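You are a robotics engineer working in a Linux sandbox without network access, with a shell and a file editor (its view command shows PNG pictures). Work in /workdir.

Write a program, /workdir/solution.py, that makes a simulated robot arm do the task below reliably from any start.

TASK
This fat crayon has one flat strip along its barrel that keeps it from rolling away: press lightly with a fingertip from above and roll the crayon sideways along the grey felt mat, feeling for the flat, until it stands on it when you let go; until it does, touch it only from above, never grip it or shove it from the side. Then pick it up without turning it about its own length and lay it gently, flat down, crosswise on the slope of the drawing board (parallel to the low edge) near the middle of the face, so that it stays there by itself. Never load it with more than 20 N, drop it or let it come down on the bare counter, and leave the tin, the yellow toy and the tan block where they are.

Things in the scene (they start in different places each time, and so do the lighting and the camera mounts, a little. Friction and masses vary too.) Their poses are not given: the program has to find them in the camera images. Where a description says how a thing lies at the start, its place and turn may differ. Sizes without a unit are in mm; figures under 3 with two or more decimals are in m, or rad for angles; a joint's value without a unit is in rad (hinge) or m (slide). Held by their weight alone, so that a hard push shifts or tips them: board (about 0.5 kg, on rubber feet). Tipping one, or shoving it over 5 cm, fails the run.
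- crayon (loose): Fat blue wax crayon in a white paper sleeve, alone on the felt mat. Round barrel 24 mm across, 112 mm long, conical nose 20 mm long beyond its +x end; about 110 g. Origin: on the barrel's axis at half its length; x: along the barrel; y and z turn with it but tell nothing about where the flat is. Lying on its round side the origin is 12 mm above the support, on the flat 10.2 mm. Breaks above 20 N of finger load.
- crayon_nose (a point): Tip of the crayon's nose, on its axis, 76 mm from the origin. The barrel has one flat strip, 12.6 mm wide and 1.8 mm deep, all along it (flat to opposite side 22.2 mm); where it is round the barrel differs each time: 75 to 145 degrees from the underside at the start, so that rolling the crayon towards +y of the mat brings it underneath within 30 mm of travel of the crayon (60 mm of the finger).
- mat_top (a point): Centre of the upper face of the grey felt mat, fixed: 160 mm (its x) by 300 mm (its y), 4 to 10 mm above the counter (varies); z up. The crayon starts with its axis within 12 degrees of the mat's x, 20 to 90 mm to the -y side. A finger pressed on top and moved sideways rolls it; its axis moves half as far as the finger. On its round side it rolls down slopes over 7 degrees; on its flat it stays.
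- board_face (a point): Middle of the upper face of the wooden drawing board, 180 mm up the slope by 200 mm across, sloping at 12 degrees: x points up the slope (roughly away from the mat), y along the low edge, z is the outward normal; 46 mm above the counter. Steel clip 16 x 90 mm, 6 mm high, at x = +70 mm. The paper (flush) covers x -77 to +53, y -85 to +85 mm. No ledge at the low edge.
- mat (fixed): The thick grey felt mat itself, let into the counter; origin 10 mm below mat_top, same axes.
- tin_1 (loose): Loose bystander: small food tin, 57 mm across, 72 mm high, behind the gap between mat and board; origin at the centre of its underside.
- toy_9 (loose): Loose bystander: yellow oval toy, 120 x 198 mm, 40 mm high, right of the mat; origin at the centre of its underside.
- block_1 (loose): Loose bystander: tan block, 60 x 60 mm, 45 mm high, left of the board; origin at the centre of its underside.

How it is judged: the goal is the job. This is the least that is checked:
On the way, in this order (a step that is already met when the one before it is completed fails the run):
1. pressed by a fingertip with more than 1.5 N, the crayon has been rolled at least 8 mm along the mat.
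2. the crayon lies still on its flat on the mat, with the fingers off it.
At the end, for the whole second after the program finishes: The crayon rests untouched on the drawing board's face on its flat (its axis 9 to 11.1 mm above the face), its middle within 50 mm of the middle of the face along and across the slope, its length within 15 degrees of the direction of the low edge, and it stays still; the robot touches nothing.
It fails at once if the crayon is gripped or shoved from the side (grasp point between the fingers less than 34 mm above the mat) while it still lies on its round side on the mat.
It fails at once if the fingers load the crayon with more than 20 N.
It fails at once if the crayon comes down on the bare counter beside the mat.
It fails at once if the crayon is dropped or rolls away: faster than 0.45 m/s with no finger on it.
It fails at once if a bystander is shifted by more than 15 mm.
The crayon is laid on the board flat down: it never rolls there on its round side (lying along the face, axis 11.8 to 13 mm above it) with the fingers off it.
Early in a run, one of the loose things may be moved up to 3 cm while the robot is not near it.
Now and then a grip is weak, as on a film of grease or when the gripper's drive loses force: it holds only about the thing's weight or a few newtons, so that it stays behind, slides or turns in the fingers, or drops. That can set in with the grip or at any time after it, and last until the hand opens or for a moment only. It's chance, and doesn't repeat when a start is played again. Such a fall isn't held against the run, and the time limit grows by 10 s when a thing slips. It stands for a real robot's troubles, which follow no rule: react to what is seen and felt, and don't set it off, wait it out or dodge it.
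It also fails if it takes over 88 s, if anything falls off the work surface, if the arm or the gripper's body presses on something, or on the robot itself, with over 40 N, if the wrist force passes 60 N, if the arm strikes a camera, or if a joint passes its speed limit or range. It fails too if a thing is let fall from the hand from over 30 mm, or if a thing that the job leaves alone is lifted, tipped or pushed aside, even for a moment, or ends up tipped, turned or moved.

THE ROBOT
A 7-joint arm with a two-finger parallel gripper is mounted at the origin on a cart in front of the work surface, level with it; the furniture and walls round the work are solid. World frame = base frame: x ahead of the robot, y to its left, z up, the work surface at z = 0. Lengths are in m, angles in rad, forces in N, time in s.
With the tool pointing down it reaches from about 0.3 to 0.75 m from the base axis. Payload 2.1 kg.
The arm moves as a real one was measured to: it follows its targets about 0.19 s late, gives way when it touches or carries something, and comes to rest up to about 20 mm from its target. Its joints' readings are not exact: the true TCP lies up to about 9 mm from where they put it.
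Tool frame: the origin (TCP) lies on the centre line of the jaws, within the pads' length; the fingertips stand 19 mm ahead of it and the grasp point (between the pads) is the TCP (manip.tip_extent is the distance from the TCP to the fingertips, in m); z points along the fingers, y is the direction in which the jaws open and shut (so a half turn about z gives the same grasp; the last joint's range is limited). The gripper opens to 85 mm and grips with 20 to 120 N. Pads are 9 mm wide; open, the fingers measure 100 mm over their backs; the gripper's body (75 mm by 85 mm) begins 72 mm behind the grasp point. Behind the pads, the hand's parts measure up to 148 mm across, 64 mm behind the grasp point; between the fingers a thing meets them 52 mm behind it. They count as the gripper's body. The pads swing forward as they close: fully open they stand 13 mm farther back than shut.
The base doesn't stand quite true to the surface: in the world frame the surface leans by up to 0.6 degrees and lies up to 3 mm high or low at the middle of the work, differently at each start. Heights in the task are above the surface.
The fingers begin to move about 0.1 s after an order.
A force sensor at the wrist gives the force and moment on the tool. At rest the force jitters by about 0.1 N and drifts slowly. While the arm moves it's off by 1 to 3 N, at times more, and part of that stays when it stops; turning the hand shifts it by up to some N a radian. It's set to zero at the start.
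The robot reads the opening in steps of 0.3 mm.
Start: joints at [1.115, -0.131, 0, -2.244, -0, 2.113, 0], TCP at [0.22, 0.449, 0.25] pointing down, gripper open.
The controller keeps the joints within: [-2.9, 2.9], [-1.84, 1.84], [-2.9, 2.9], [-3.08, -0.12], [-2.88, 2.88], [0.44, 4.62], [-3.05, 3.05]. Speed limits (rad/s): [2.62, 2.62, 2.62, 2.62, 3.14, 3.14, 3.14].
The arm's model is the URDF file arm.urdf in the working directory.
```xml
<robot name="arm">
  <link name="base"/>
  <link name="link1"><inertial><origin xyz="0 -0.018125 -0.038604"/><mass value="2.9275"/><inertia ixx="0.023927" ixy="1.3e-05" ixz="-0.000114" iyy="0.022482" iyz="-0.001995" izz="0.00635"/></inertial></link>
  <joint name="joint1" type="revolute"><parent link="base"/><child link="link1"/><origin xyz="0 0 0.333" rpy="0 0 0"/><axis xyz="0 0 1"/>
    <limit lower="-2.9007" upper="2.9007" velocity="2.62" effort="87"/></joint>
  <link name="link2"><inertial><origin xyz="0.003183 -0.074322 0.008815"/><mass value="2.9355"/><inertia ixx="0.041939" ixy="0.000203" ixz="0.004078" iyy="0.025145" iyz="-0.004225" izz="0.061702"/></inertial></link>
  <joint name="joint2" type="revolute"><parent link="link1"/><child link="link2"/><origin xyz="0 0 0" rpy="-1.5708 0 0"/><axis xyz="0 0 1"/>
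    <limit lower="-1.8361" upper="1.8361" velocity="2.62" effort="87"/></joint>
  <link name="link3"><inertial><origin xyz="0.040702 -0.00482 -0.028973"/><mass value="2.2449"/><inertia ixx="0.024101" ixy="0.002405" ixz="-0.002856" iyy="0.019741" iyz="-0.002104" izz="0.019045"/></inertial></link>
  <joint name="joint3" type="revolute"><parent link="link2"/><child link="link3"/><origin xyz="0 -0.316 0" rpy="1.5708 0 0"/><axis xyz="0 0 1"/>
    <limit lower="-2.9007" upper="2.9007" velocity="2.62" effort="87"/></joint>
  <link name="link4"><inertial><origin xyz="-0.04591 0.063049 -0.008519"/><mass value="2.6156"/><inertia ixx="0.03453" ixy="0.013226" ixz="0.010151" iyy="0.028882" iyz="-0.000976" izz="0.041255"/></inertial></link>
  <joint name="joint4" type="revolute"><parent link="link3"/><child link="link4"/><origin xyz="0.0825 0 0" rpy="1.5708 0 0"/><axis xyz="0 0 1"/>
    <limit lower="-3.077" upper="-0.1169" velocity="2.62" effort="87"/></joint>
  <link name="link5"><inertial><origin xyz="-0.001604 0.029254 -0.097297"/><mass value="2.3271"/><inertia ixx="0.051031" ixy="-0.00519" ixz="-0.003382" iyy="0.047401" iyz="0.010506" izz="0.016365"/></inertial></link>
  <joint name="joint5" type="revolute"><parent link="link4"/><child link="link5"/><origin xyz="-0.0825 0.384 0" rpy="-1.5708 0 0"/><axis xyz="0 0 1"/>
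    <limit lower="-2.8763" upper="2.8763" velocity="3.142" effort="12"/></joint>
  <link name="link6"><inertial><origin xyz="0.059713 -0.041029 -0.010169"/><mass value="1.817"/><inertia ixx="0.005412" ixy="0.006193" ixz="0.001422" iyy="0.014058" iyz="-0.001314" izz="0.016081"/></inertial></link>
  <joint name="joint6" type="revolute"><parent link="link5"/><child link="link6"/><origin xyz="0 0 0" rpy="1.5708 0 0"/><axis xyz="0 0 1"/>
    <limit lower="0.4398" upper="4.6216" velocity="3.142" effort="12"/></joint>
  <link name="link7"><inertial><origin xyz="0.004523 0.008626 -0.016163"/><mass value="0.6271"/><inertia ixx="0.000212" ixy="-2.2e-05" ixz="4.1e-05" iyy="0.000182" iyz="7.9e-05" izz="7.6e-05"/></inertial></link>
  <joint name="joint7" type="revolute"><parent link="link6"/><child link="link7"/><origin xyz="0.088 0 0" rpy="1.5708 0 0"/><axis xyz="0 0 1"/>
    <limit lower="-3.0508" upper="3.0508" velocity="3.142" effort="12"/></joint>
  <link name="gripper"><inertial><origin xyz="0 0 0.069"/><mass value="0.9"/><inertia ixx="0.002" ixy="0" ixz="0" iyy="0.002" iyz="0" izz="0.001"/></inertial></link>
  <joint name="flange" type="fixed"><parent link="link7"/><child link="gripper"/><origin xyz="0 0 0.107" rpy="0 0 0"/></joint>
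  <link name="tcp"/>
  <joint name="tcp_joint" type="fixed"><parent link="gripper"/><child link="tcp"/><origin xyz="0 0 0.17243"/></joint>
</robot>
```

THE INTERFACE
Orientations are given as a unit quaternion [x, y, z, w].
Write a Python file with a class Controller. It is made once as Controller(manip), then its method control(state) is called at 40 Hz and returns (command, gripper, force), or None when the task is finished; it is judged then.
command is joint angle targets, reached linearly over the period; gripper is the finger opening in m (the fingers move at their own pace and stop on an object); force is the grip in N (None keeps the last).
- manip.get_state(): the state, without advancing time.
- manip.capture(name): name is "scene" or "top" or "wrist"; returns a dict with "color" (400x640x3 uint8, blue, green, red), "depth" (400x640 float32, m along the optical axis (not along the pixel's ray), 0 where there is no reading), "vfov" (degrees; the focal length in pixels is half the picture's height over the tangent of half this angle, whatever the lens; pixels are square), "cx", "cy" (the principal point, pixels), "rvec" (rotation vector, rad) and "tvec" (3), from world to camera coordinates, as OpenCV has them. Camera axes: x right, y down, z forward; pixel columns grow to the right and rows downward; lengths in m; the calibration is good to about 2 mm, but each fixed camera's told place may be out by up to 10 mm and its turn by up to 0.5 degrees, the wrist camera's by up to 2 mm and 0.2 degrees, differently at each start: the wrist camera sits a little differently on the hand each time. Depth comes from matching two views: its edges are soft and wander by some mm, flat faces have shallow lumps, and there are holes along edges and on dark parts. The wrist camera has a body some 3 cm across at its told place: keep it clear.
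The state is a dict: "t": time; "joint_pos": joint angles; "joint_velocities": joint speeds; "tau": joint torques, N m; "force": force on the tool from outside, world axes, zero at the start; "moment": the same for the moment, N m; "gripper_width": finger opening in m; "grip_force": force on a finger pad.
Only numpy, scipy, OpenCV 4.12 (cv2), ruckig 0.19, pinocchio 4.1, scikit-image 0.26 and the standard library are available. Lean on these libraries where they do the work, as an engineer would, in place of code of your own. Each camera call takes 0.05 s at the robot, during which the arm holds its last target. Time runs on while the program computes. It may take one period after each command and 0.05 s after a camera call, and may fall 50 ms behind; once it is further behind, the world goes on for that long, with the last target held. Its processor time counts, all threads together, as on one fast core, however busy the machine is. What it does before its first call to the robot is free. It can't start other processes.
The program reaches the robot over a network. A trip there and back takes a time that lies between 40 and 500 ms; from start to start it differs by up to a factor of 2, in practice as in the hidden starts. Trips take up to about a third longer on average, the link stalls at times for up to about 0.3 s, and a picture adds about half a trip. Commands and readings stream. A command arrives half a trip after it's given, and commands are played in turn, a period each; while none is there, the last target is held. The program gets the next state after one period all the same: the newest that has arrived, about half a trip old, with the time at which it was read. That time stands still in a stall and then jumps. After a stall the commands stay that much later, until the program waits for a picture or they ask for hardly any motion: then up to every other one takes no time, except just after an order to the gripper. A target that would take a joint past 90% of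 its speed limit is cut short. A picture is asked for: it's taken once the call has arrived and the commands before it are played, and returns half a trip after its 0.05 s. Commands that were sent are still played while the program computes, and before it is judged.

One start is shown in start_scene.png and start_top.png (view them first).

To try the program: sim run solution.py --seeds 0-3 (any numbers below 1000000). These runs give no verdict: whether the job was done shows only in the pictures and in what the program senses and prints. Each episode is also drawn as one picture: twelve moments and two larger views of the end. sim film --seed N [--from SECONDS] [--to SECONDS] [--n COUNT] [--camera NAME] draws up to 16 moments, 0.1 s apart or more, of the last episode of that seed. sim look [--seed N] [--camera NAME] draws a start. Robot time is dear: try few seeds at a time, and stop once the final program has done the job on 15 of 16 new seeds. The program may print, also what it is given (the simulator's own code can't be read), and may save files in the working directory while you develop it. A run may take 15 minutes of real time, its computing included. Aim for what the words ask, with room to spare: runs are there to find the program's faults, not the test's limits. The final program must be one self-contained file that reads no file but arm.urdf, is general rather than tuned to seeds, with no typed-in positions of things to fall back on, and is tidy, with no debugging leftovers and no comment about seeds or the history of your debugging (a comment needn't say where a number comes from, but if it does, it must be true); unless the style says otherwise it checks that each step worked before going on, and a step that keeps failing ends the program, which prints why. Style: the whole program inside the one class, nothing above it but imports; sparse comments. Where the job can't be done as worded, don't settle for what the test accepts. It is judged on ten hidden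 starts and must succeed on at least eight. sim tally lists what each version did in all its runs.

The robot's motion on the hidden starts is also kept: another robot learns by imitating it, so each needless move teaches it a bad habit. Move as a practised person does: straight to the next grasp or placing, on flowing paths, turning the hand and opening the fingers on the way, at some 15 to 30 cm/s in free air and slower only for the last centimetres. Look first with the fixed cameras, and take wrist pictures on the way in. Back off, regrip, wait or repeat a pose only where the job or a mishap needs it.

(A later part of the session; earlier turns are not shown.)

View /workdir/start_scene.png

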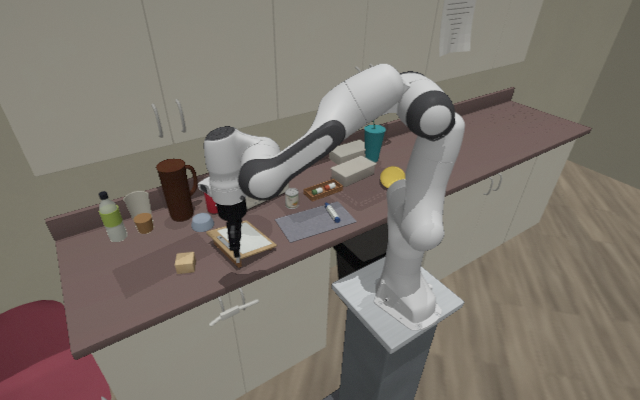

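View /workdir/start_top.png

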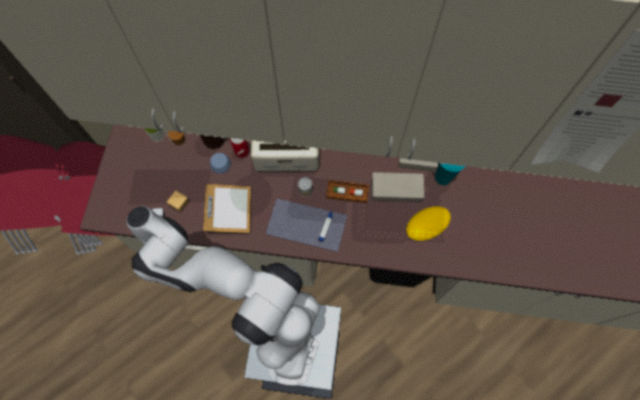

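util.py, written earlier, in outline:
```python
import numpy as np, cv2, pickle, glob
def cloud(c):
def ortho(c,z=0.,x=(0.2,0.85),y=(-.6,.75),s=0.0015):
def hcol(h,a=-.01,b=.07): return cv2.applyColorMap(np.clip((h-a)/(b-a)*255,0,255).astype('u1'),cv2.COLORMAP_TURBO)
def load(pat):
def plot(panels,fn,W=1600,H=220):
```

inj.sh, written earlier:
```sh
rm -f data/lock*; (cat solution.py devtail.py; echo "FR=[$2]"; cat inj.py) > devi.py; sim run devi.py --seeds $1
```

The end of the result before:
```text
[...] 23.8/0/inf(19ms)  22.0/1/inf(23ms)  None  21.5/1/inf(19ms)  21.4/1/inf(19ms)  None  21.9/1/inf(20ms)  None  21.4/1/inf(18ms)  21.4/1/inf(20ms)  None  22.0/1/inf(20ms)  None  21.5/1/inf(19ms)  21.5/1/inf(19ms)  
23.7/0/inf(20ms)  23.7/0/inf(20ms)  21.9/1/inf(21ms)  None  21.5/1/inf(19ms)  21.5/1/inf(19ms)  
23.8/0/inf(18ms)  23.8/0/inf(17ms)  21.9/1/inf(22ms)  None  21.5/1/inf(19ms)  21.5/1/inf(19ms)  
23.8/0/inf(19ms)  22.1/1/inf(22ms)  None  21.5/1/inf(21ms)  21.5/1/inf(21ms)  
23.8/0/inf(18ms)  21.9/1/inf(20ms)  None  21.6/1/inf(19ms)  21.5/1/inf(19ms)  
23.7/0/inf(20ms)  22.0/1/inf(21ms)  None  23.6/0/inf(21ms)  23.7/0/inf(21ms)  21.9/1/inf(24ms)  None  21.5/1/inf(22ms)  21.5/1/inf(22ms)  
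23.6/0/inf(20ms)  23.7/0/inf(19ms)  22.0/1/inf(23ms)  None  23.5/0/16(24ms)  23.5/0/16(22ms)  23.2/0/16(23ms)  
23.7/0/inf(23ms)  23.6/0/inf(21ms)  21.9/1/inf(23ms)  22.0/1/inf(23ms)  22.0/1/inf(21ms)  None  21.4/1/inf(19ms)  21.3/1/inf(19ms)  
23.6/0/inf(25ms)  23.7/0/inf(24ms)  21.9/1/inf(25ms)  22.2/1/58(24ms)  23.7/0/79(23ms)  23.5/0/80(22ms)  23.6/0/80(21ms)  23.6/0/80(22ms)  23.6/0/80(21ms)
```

```bash
cd /workdir; python3 -c "
from util import *
for a in ('1229','1780','1639','1782','1431'):
  L,P=load(a); c=P[-1][3]['color'].astype(float)+8; r=c[...,2]/c[...,0]; print(a,np.percentile(r[185:230,335:345],[50,95]).round(2), np.percentile(r[150:250,360:385],[50,95]).round(2))
"; bash inj.sh 11-14 "0.3,0.5,0.7,0.93" | cut -c1-170
```

```text
1229 [1.08 1.09] [1.02 1.09]
1780 [1.13 1.14] [1.13 1.14]
1639 [1.13 1.14] [1.12 1.13]
1782 [1.08 1.08] [1.5 1.6]
1431 [1.11 1.12] [1.11 1.12]
seed 11: ran (50.33 s, 0.21 s of it while the program computed)
  peaks (forces smoothed over 0.04 s; joint_speed as a share of its limit): {'wrist_N': 8.82, 'joint_speed': 0.31}
  printed:
    e_25470_1936
    inject at 0.3
      t=4.0 crayon (array([ 0.4338, -0.2506,  0.0316]), array([ 0.9656, -0.2594,  0.0204]), 'h=23.60 tint=0.97', False, 'round', 'room inf') [2.1325 0.     0.    ]
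      stroke (array([ 0.4378, -0.2355,  0.0316]), False, np.float64(1.0702872860660073e-05))
      t=8.4 crayon (array([ 0.438 , -0.2355,  0.031 ]), array([ 0.9637, -0.2663,  0.0213]), 'h=23.66 tint=0.97', False, 'round', 'room inf') [ 2.1325  0.1104 -0.3875]
    Stroke: flat not felt, the crayon stands 23.7 mm high.
      stroke (array([ 0.4419, -0.2214,  0.031 ]), np.True_, np.float64(0.0010380393661370071))
      t=12.1 crayon (array([ 0.4424, -0.2208,  0.0292]), array([ 0.9648, -0.2622,  0.0216]), 'h=21.95 tint=0.97', False, 'flat', 'room inf') [ 2.1325  0.1104 -0.3875]
    Stroke: flat felt, the crayon stands 22.0 mm high.
      injected 14.8583
    The crayon slipped from the fingers.
      t=16.7 crayon (array([0.4675, 0.0743, 0.021 ]), array([0.9991, 0.0353, 0.0218]), 'h=21.86 tint=1.33', False, 'flat', 'room 17') [ 2.1325  0.1104 -0.3875]
    The crayon is not in place; trying again.
      stroke (array([0.4678, 0.0654, 0.021 ]), False, np.float64(2.7627793432509484e-05))
      t=21.5 crayon (array([0.4667, 0.0681, 0.0224]), array([0.9991, 0.0362, 0.0242]), 'h=23.85 tint=1.33', False, 'round', 'room 22') [ 2.1325  0.1104 -0.3875]
    Stroke: flat not felt, the crayon stands 23.8 mm high.
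      stroke (array([0.4672, 0.0545, 0.0224]), False, np.float64(9.59147816038744e-05))
      t=25.4 crayon (array([0.4677, 0.0554, 0.0224]), array([0.9989, 0.0394, 0.0234]), 'h=23.69 tint=1.33', False, 'round', 'room 33') [ 2.1325  0.1104 -0.3875]
    Stroke: flat not felt, the crayon stands 23.7 mm high.
      overhang 5.2 pad 4.2
      t=34.7 crayon (array([ 0.4347, -0.2517,  0.031 ]), array([ 0.9653, -0.2601,  0.0216]), 'h=23.55 tint=0.97', False, 'round', 'room inf') [ 2.1325  0.1104 -0.3875]
    The crayon is not in place; trying again.
      stroke (array([ 0.4383, -0.2381,  0.031 ]), False, np.float64(0.0001463195665697692))
      t=39.4 crayon (array([ 0.4395, -0.2331,  0.0292]), array([ 0.965 , -0.2614,  0.0213]), 'h=21.97 tint=0.97', False, 'flat', 'room inf') [ 2.1325  0.1104 -0.3875]
    Stroke: flat not felt, the crayon stands 22.0 mm high.
      board [0.4372 0.1544 0.046 ] [ 0.0066 -0.2078  0.9781] -> [0.4489 0.1751 0.044 ] [ 0.0094 -0.2077  0.9781]
      overhang 7.5 pad 7.3
      t=46.8 crayon (array([0.4495, 0.1705, 0.0648]), array([0.9989, 0.0414, 0.021 ]), 'h=21.41 tint=1.13', True, 'flat', 'room inf') [ 2.1325  0.1104 -0.3875]
      t=48.6 crayon (array([0.4509, 0.1701, 0.0648]), array([0.9988, 0.0433, 0.0213]), 'h=21.35 tint=1.12', True, 'flat', 'room inf') [ 2.1325  0.1104 -0.3875]
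    The crayon rests on its flat on the board.
seed 12: ran (67.18 s, 1.44 s of it while the program computed)
  peaks (forces smoothed over 0.04 s; joint_speed as a share of its limit): {'wrist_N': 9.63, 'joint_speed': 0.3}
  printed:
    e_25470_1937
    inject at 0.7
      t=3.9 crayon (array([ 0.4311, -0.2412,  0.0351]), array([ 0.9742, -0.2243,  0.0245]), 'h=23.67 tint=0.95', False, 'round', 'room inf') [1.5855 0.     0.    ]
      stroke (array([ 0.4344, -0.2269,  0.0351]), False, np.float64(1.720661369113835e-05))
      t=8.2 crayon (array([ 0.434 , -0.2276,  0.0328]), array([ 0.9714, -0.2366,  0.0211]), 'h=23.68 tint=0.95', False, 'round', 'room inf') [ 1.5857  0.5427 -1.9053]
    Stroke: flat not felt, the crayon stands 23.7 mm high.
      stroke (array([ 0.4375, -0.2134,  0.0328]), np.True_, np.float64(0.0012048247028591877))
      t=11.9 crayon (array([ 0.4378, -0.2129,  0.031 ]), array([ 0.9717, -0.2349,  0.0253]), 'h=21.90 tint=0.95', False, 'flat', 'room inf') [ 1.5857  0.5427 -1.9053]
    Stroke: flat felt, the crayon stands 21.9 mm high.
      injected 15.1083
    The crayon slipped from the fingers.
      t=16.7 crayon None [ 1.5857  0.5427 -1.9053]
      t=18.4 crayon (array([0.4507, 0.0508, 0.0263]), array([ 0.9798, -0.1983,  0.0271]), 'h=23.63 tint=1.29', False, 'round', 'room 16') [ 1.5857  0.5427 -1.9053]
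    The crayon is not in place; trying again.
      stroke (array([0.4489, 0.0422, 0.0263]), False, np.float64(0.0003735532825872752))
      t=22.0 crayon (array([0.4482, 0.0444, 0.0263]), array([ 0.978 , -0.2072,  0.0259]), 'h=23.58 tint=1.29', False, 'round', 'room 16') [ 1.5857  0.5427 -1.9053]
    Stroke: flat not felt, the crayon stands 23.6 mm high.
      stroke (array([0.4465, 0.0361, 0.0263]), False, np.float64(0.0005802628857262959))
      t=24.9 crayon (array([0.4465, 0.0364, 0.0251]), array([ 0.9791, -0.2019,  0.0247]), 'h=22.55 tint=1.29', False, 'round', 'room 24') [ 1.5857  0.5427 -1.9053]
    Stroke: flat not felt, the crayon stands 22.5 mm high.
      stroke (array([0.4436, 0.0222, 0.0251]), False, np.float64(0.0001862396014589325))
      t=28.7 crayon (array([0.4445, 0.0252, 0.0267]), array([ 0.9817, -0.1869,  0.0376]), 'h=22.11 tint=1.06', False, 'flat', 'room 35') [ 1.5857  0.5427 -1.9053]
    Stroke: flat not felt, the crayon stands 22.1 mm high.
      board [0.4593 0.1539 0.046 ] [-0.044  -0.2032  0.9781] -> [0.4429 0.15   0.0478] [-0.0402 -0.204   0.9781]
      overhang 5.8 pad 7.4
      t=34.5 crayon (array([0.4425, 0.1454, 0.0706]), array([ 0.9784, -0.2052,  0.0236]), 'h=23.18 tint=1.10', True, 'round', 'room inf') [ 1.5857  0.5427 -1.9053]
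      overhang 5.6 pad 7.6
      t=35.6 crayon (array([0.4426, 0.1455, 0.0706]), array([ 0.9776, -0.2092,  0.0226]), 'h=23.13 tint=1.10', True, 'round', 'room inf') [ 1.5857  0.5427 -1.9053]
      overhang 5.8 pad 7.4
      t=41.9 crayon (array([ 0.432 , -0.2403,  0.0328]), array([ 0.9736, -0.2272,  0.0226]), 'h=23.54 tint=0.95', False, 'round', 'room inf') [ 1.5857  0.5427 -1.9053]
    The crayon is not in place; trying again.
      stroke (array([ 0.4341, -0.2314,  0.0328]), np.True_, np.float64(0.0013882585469325859))
      t=45.6 crayon (array([ 0.4336, -0.2319,  0.0312]), array([ 0.9727, -0.2305,  0.0252]), 'h=21.97 tint=0.95', False, 'round', 'room inf') [ 1.5857  0.5427 -1.9053]
    Stroke: flat felt, the crayon stands 22.0 mm high.
      stroke (array([ 0.437 , -0.2176,  0.0312]), False, np.float64(6.438059441656735e-05))
      t=50.1 crayon (array([ 0.4376, -0.2182,  0.0328]), array([ 0.9709, -0.2382,  0.0236]), 'h=23.76 tint=0.95', False, 'round', 'room inf') [ 1.5857  0.5427 -1.9053]
    Stroke: flat not felt, the crayon stands 23.8 mm high.
      stroke (array([ 0.441 , -0.204 ,  0.0328]), False, np.float64(6.38381038871455e-05))
      t=53.9 crayon (array([ 0.4408, -0.2042,  0.0327]), array([ 0.9722, -0.2328,  0.0236]), 'h=23.72 tint=0.95', False, 'round', 'room inf') [ 1.5857  0.5427 -1.9053]
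    Stroke: flat not felt, the crayon stands 23.7 mm high.
      stroke (array([ 0.4428, -0.1962,  0.0327]), np.True_, np.float64(0.0014351651960297432))
      t=56.9 crayon (array([ 0.4432, -0.1953,  0.031 ]), array([ 0.9726, -0.2314,  0.0248]), 'h=21.92 tint=0.95', False, 'flat', 'room inf') [ 1.5857  0.5427 -1.9053]
    Stroke: flat felt, the crayon stands 21.9 mm high.
      board [0.4429 0.15   0.0478] [-0.0402 -0.204   0.9781] -> [0.4427 0.1496 0.0479] [-0.0411 -0.2038  0.9781]
      overhang 7.5 pad 7.2
      t=63.8 crayon (array([0.4419, 0.1446, 0.0687]), array([ 0.9791, -0.2022,  0.024 ]), 'h=21.46 tint=1.10', True, 'flat', 'room inf') [ 1.5857  0.5427 -1.9053]
      t=65.5 crayon (array([0.4434, 0.144 , 0.0688]), array([ 0.9796, -0.1991,  0.0261]), 'h=21.46 tint=1.07', True, 'flat', 'room inf') [ 1.5857  0.5427 -1.9053]
    The crayon rests on its flat on the board.
seed 13: ran (50.91 s, 0.21 s of it while the program computed)
  peaks (forces smoothed over 0.04 s; joint_speed as a share of its limit): {'wrist_N': 13.59, 'joint_speed': 0.28}
  printed:
    e_25470_1940
    inject at 0.5
      t=4.0 crayon (array([ 0.4592, -0.2217,  0.0368]), array([ 0.9687, -0.2479,  0.0088]), 'h=23.69 tint=0.93', False, 'round', 'room inf') [2.7335 0.     0.    ]
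      stroke (array([ 0.4629, -0.2071,  0.0368]), False, np.float64(9.145578762595474e-06))
      t=8.5 crayon (array([ 0.4627, -0.2069,  0.0349]), array([ 0.9661, -0.2579,  0.0101]), 'h=23.65 tint=0.93', False, 'round', 'room inf') [ 2.7335  0.4711 -1.6539]
    Stroke: flat not felt, the crayon stands 23.7 mm high.
      stroke (array([ 0.4665, -0.1929,  0.0349]), np.True_, np.float64(0.0013042731484086828))
      t=12.4 crayon (array([ 0.4668, -0.1936,  0.0331]), array([ 0.9659, -0.2588,  0.0096]), 'h=21.87 tint=0.93', False, 'flat', 'room inf') [ 2.7335  0.4711 -1.6539]
    Stroke: flat felt, the crayon stands 21.9 mm high.
      injected 15.6417
    The crayon slipped from the fingers.
      t=17.6 crayon None [ 2.7335  0.4711 -1.6539]
      t=19.6 crayon (array([ 0.4765, -0.0235,  0.0264]), array([ 0.9889, -0.1482,  0.0123]), 'h=23.63 tint=1.26', False, 'round', 'room 42') [ 2.7335  0.4711 -1.6539]
    The crayon is not in place; trying again.
      overhang 9.4 pad 7.3
      t=28.7 crayon (array([ 0.4579, -0.222 ,  0.0333]), array([ 0.9744, -0.2247,  0.008 ]), 'h=22.05 tint=0.93', False, 'round', 'room inf') [ 2.7335  0.4711 -1.6539]
    The crayon is not in place; trying again.
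      stroke (array([ 0.4613, -0.2072,  0.0333]), False, np.float64(8.659999200584523e-06))
      t=33.4 crayon (array([ 0.4607, -0.207 ,  0.0348]), array([ 0.9745, -0.2242,  0.0084]), 'h=23.65 tint=0.93', False, 'round', 'room inf') [ 2.7335  0.4711 -1.6539]
    Stroke: flat not felt, the crayon stands 23.6 mm high.
      stroke (array([ 0.4638, -0.1937,  0.0348]), False, np.float64(2.5857038188727144e-05))
      t=37.1 crayon (array([ 0.4639, -0.1945,  0.0348]), array([ 0.975 , -0.2222,  0.0076]), 'h=23.65 tint=0.93', False, 'round', 'room inf') [ 2.7335  0.4711 -1.6539]
    Stroke: flat not felt, the crayon stands 23.7 mm high.
      stroke (array([ 0.4662, -0.1847,  0.0348]), np.True_, np.float64(0.0011203688589475277))
      t=40.6 crayon (array([ 0.4662, -0.1862,  0.0332]), array([ 0.9745, -0.2241,  0.0101]), 'h=21.98 tint=0.93', False, 'flat', 'room inf') [ 2.7335  0.4711 -1.6539]
    Stroke: flat felt, the crayon stands 22.0 mm high.
      board [0.4896 0.1504 0.046 ] [-0.0326 -0.2053  0.9781] -> [0.4702 0.1098 0.049 ] [-0.045  -0.203   0.9781]
      overhang 7.5 pad 7.3
      t=47.4 crayon (array([0.4702, 0.106 , 0.0699]), array([ 0.9758, -0.2186,  0.0089]), 'h=21.39 tint=1.10', True, 'flat', 'room inf') [ 2.7335  0.4711 -1.6539]
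      t=49.1 crayon (array([0.4713, 0.1052, 0.07  ]), array([ 0.9763, -0.2161,  0.0098]), 'h=21.50 tint=1.08', True, 'flat', 'room inf') [ 2.7335  0.4711 -1.6539]
    The crayon rests on its flat on the board.
seed 14: ran (42.81 s, 0.17 s of it while the program computed)
  peaks (forces smoothed over 0.04 s; joint_speed as a share of its limit): {'wrist_N': 12.73, 'joint_speed': 0.29}
  printed:
    e_25470_1941
    inject at 0.93
      t=4.2 crayon (array([ 0.4738, -0.3082,  0.0369]), array([0.9856, 0.1688, 0.0115]), 'h=23.72 tint=0.98', False, 'round', 'room inf') [1.9873 0.     0.    ]
      stroke (array([ 0.4713, -0.2938,  0.0369]), False, np.float64(3.3304919988881576e-05))
      t=8.4 crayon (array([ 0.4714, -0.2951,  0.035 ]), array([0.9861, 0.1659, 0.0106]), 'h=23.66 tint=0.98', False, 'round', 'room inf') [ 1.9896  0.321  -1.1325]
    Stroke: flat not felt, the crayon stands 23.7 mm high.
      stroke (array([ 0.4697, -0.2855,  0.035 ]), np.True_, np.float64(0.001547289149461964))
      t=11.5 crayon (array([ 0.4703, -0.2864,  0.0334]), array([0.9858, 0.1675, 0.0108]), 'h=21.93 tint=0.98', False, 'flat', 'room inf') [ 1.9896  0.321  -1.1325]
    Stroke: flat felt, the crayon stands 21.9 mm high.
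      injected 15.3417
    The crayon slipped from the fingers.
      t=16.9 crayon None [ 1.9896  0.321  -1.1325]
      t=19.4 crayon (array([ 0.4833, -0.092 ,  0.0262]), array([0.9963, 0.0831, 0.0213]), 'h=23.65 tint=1.30', False, 'round', 'room inf') [ 1.9896  0.321  -1.1325]
    The crayon is not in place; trying again.
      overhang 8.5 pad 7.2
      t=27.5 crayon (array([ 0.4712, -0.3102,  0.0352]), array([0.9871, 0.1594, 0.0114]), 'h=23.72 tint=0.98', False, 'round', 'room inf') [ 1.9896  0.321  -1.1325]
    The crayon is not in place; trying again.
      stroke (array([ 0.4693, -0.2986,  0.0352]), np.True_, np.float64(0.001507131512887068))
      t=31.9 crayon (array([ 0.4699, -0.3003,  0.0335]), array([0.9871, 0.1598, 0.0117]), 'h=21.92 tint=0.98', False, 'flat', 'room inf') [ 1.9896  0.321  -1.1325]
    Stroke: flat felt, the crayon stands 21.9 mm high.
      board [0.4586 0.1734 0.046 ] [ 0.0194 -0.207   0.9781] -> [0.4835 0.1506 0.0474] [ 0.0101 -0.2077  0.9781]
      overhang 6.8 pad 7.3
      t=39.5 crayon (array([0.4846, 0.1465, 0.0679]), array([0.9989, 0.0419, 0.021 ]), 'h=21.43 tint=1.12', True, 'flat', 'room inf') [ 1.9896  0.321  -1.1325]
      t=41.1 crayon (array([0.4858, 0.1457, 0.0679]), array([0.9985, 0.0502, 0.0234]), 'h=21.43 tint=1.11', True, 'flat', 'room inf') [ 1.9896  0.321  -1.1325]
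    The crayon rests on its flat on the board.
seed 11 drawn, picture: /workdir/pics/film_24_11.png
seed 12 drawn, picture: /workdir/pics/film_24_12.png
seed 13 drawn, picture: /workdir/pics/film_24_13.png
seed 14 drawn, picture: /workdir/pics/film_24_14.png
4 run
```

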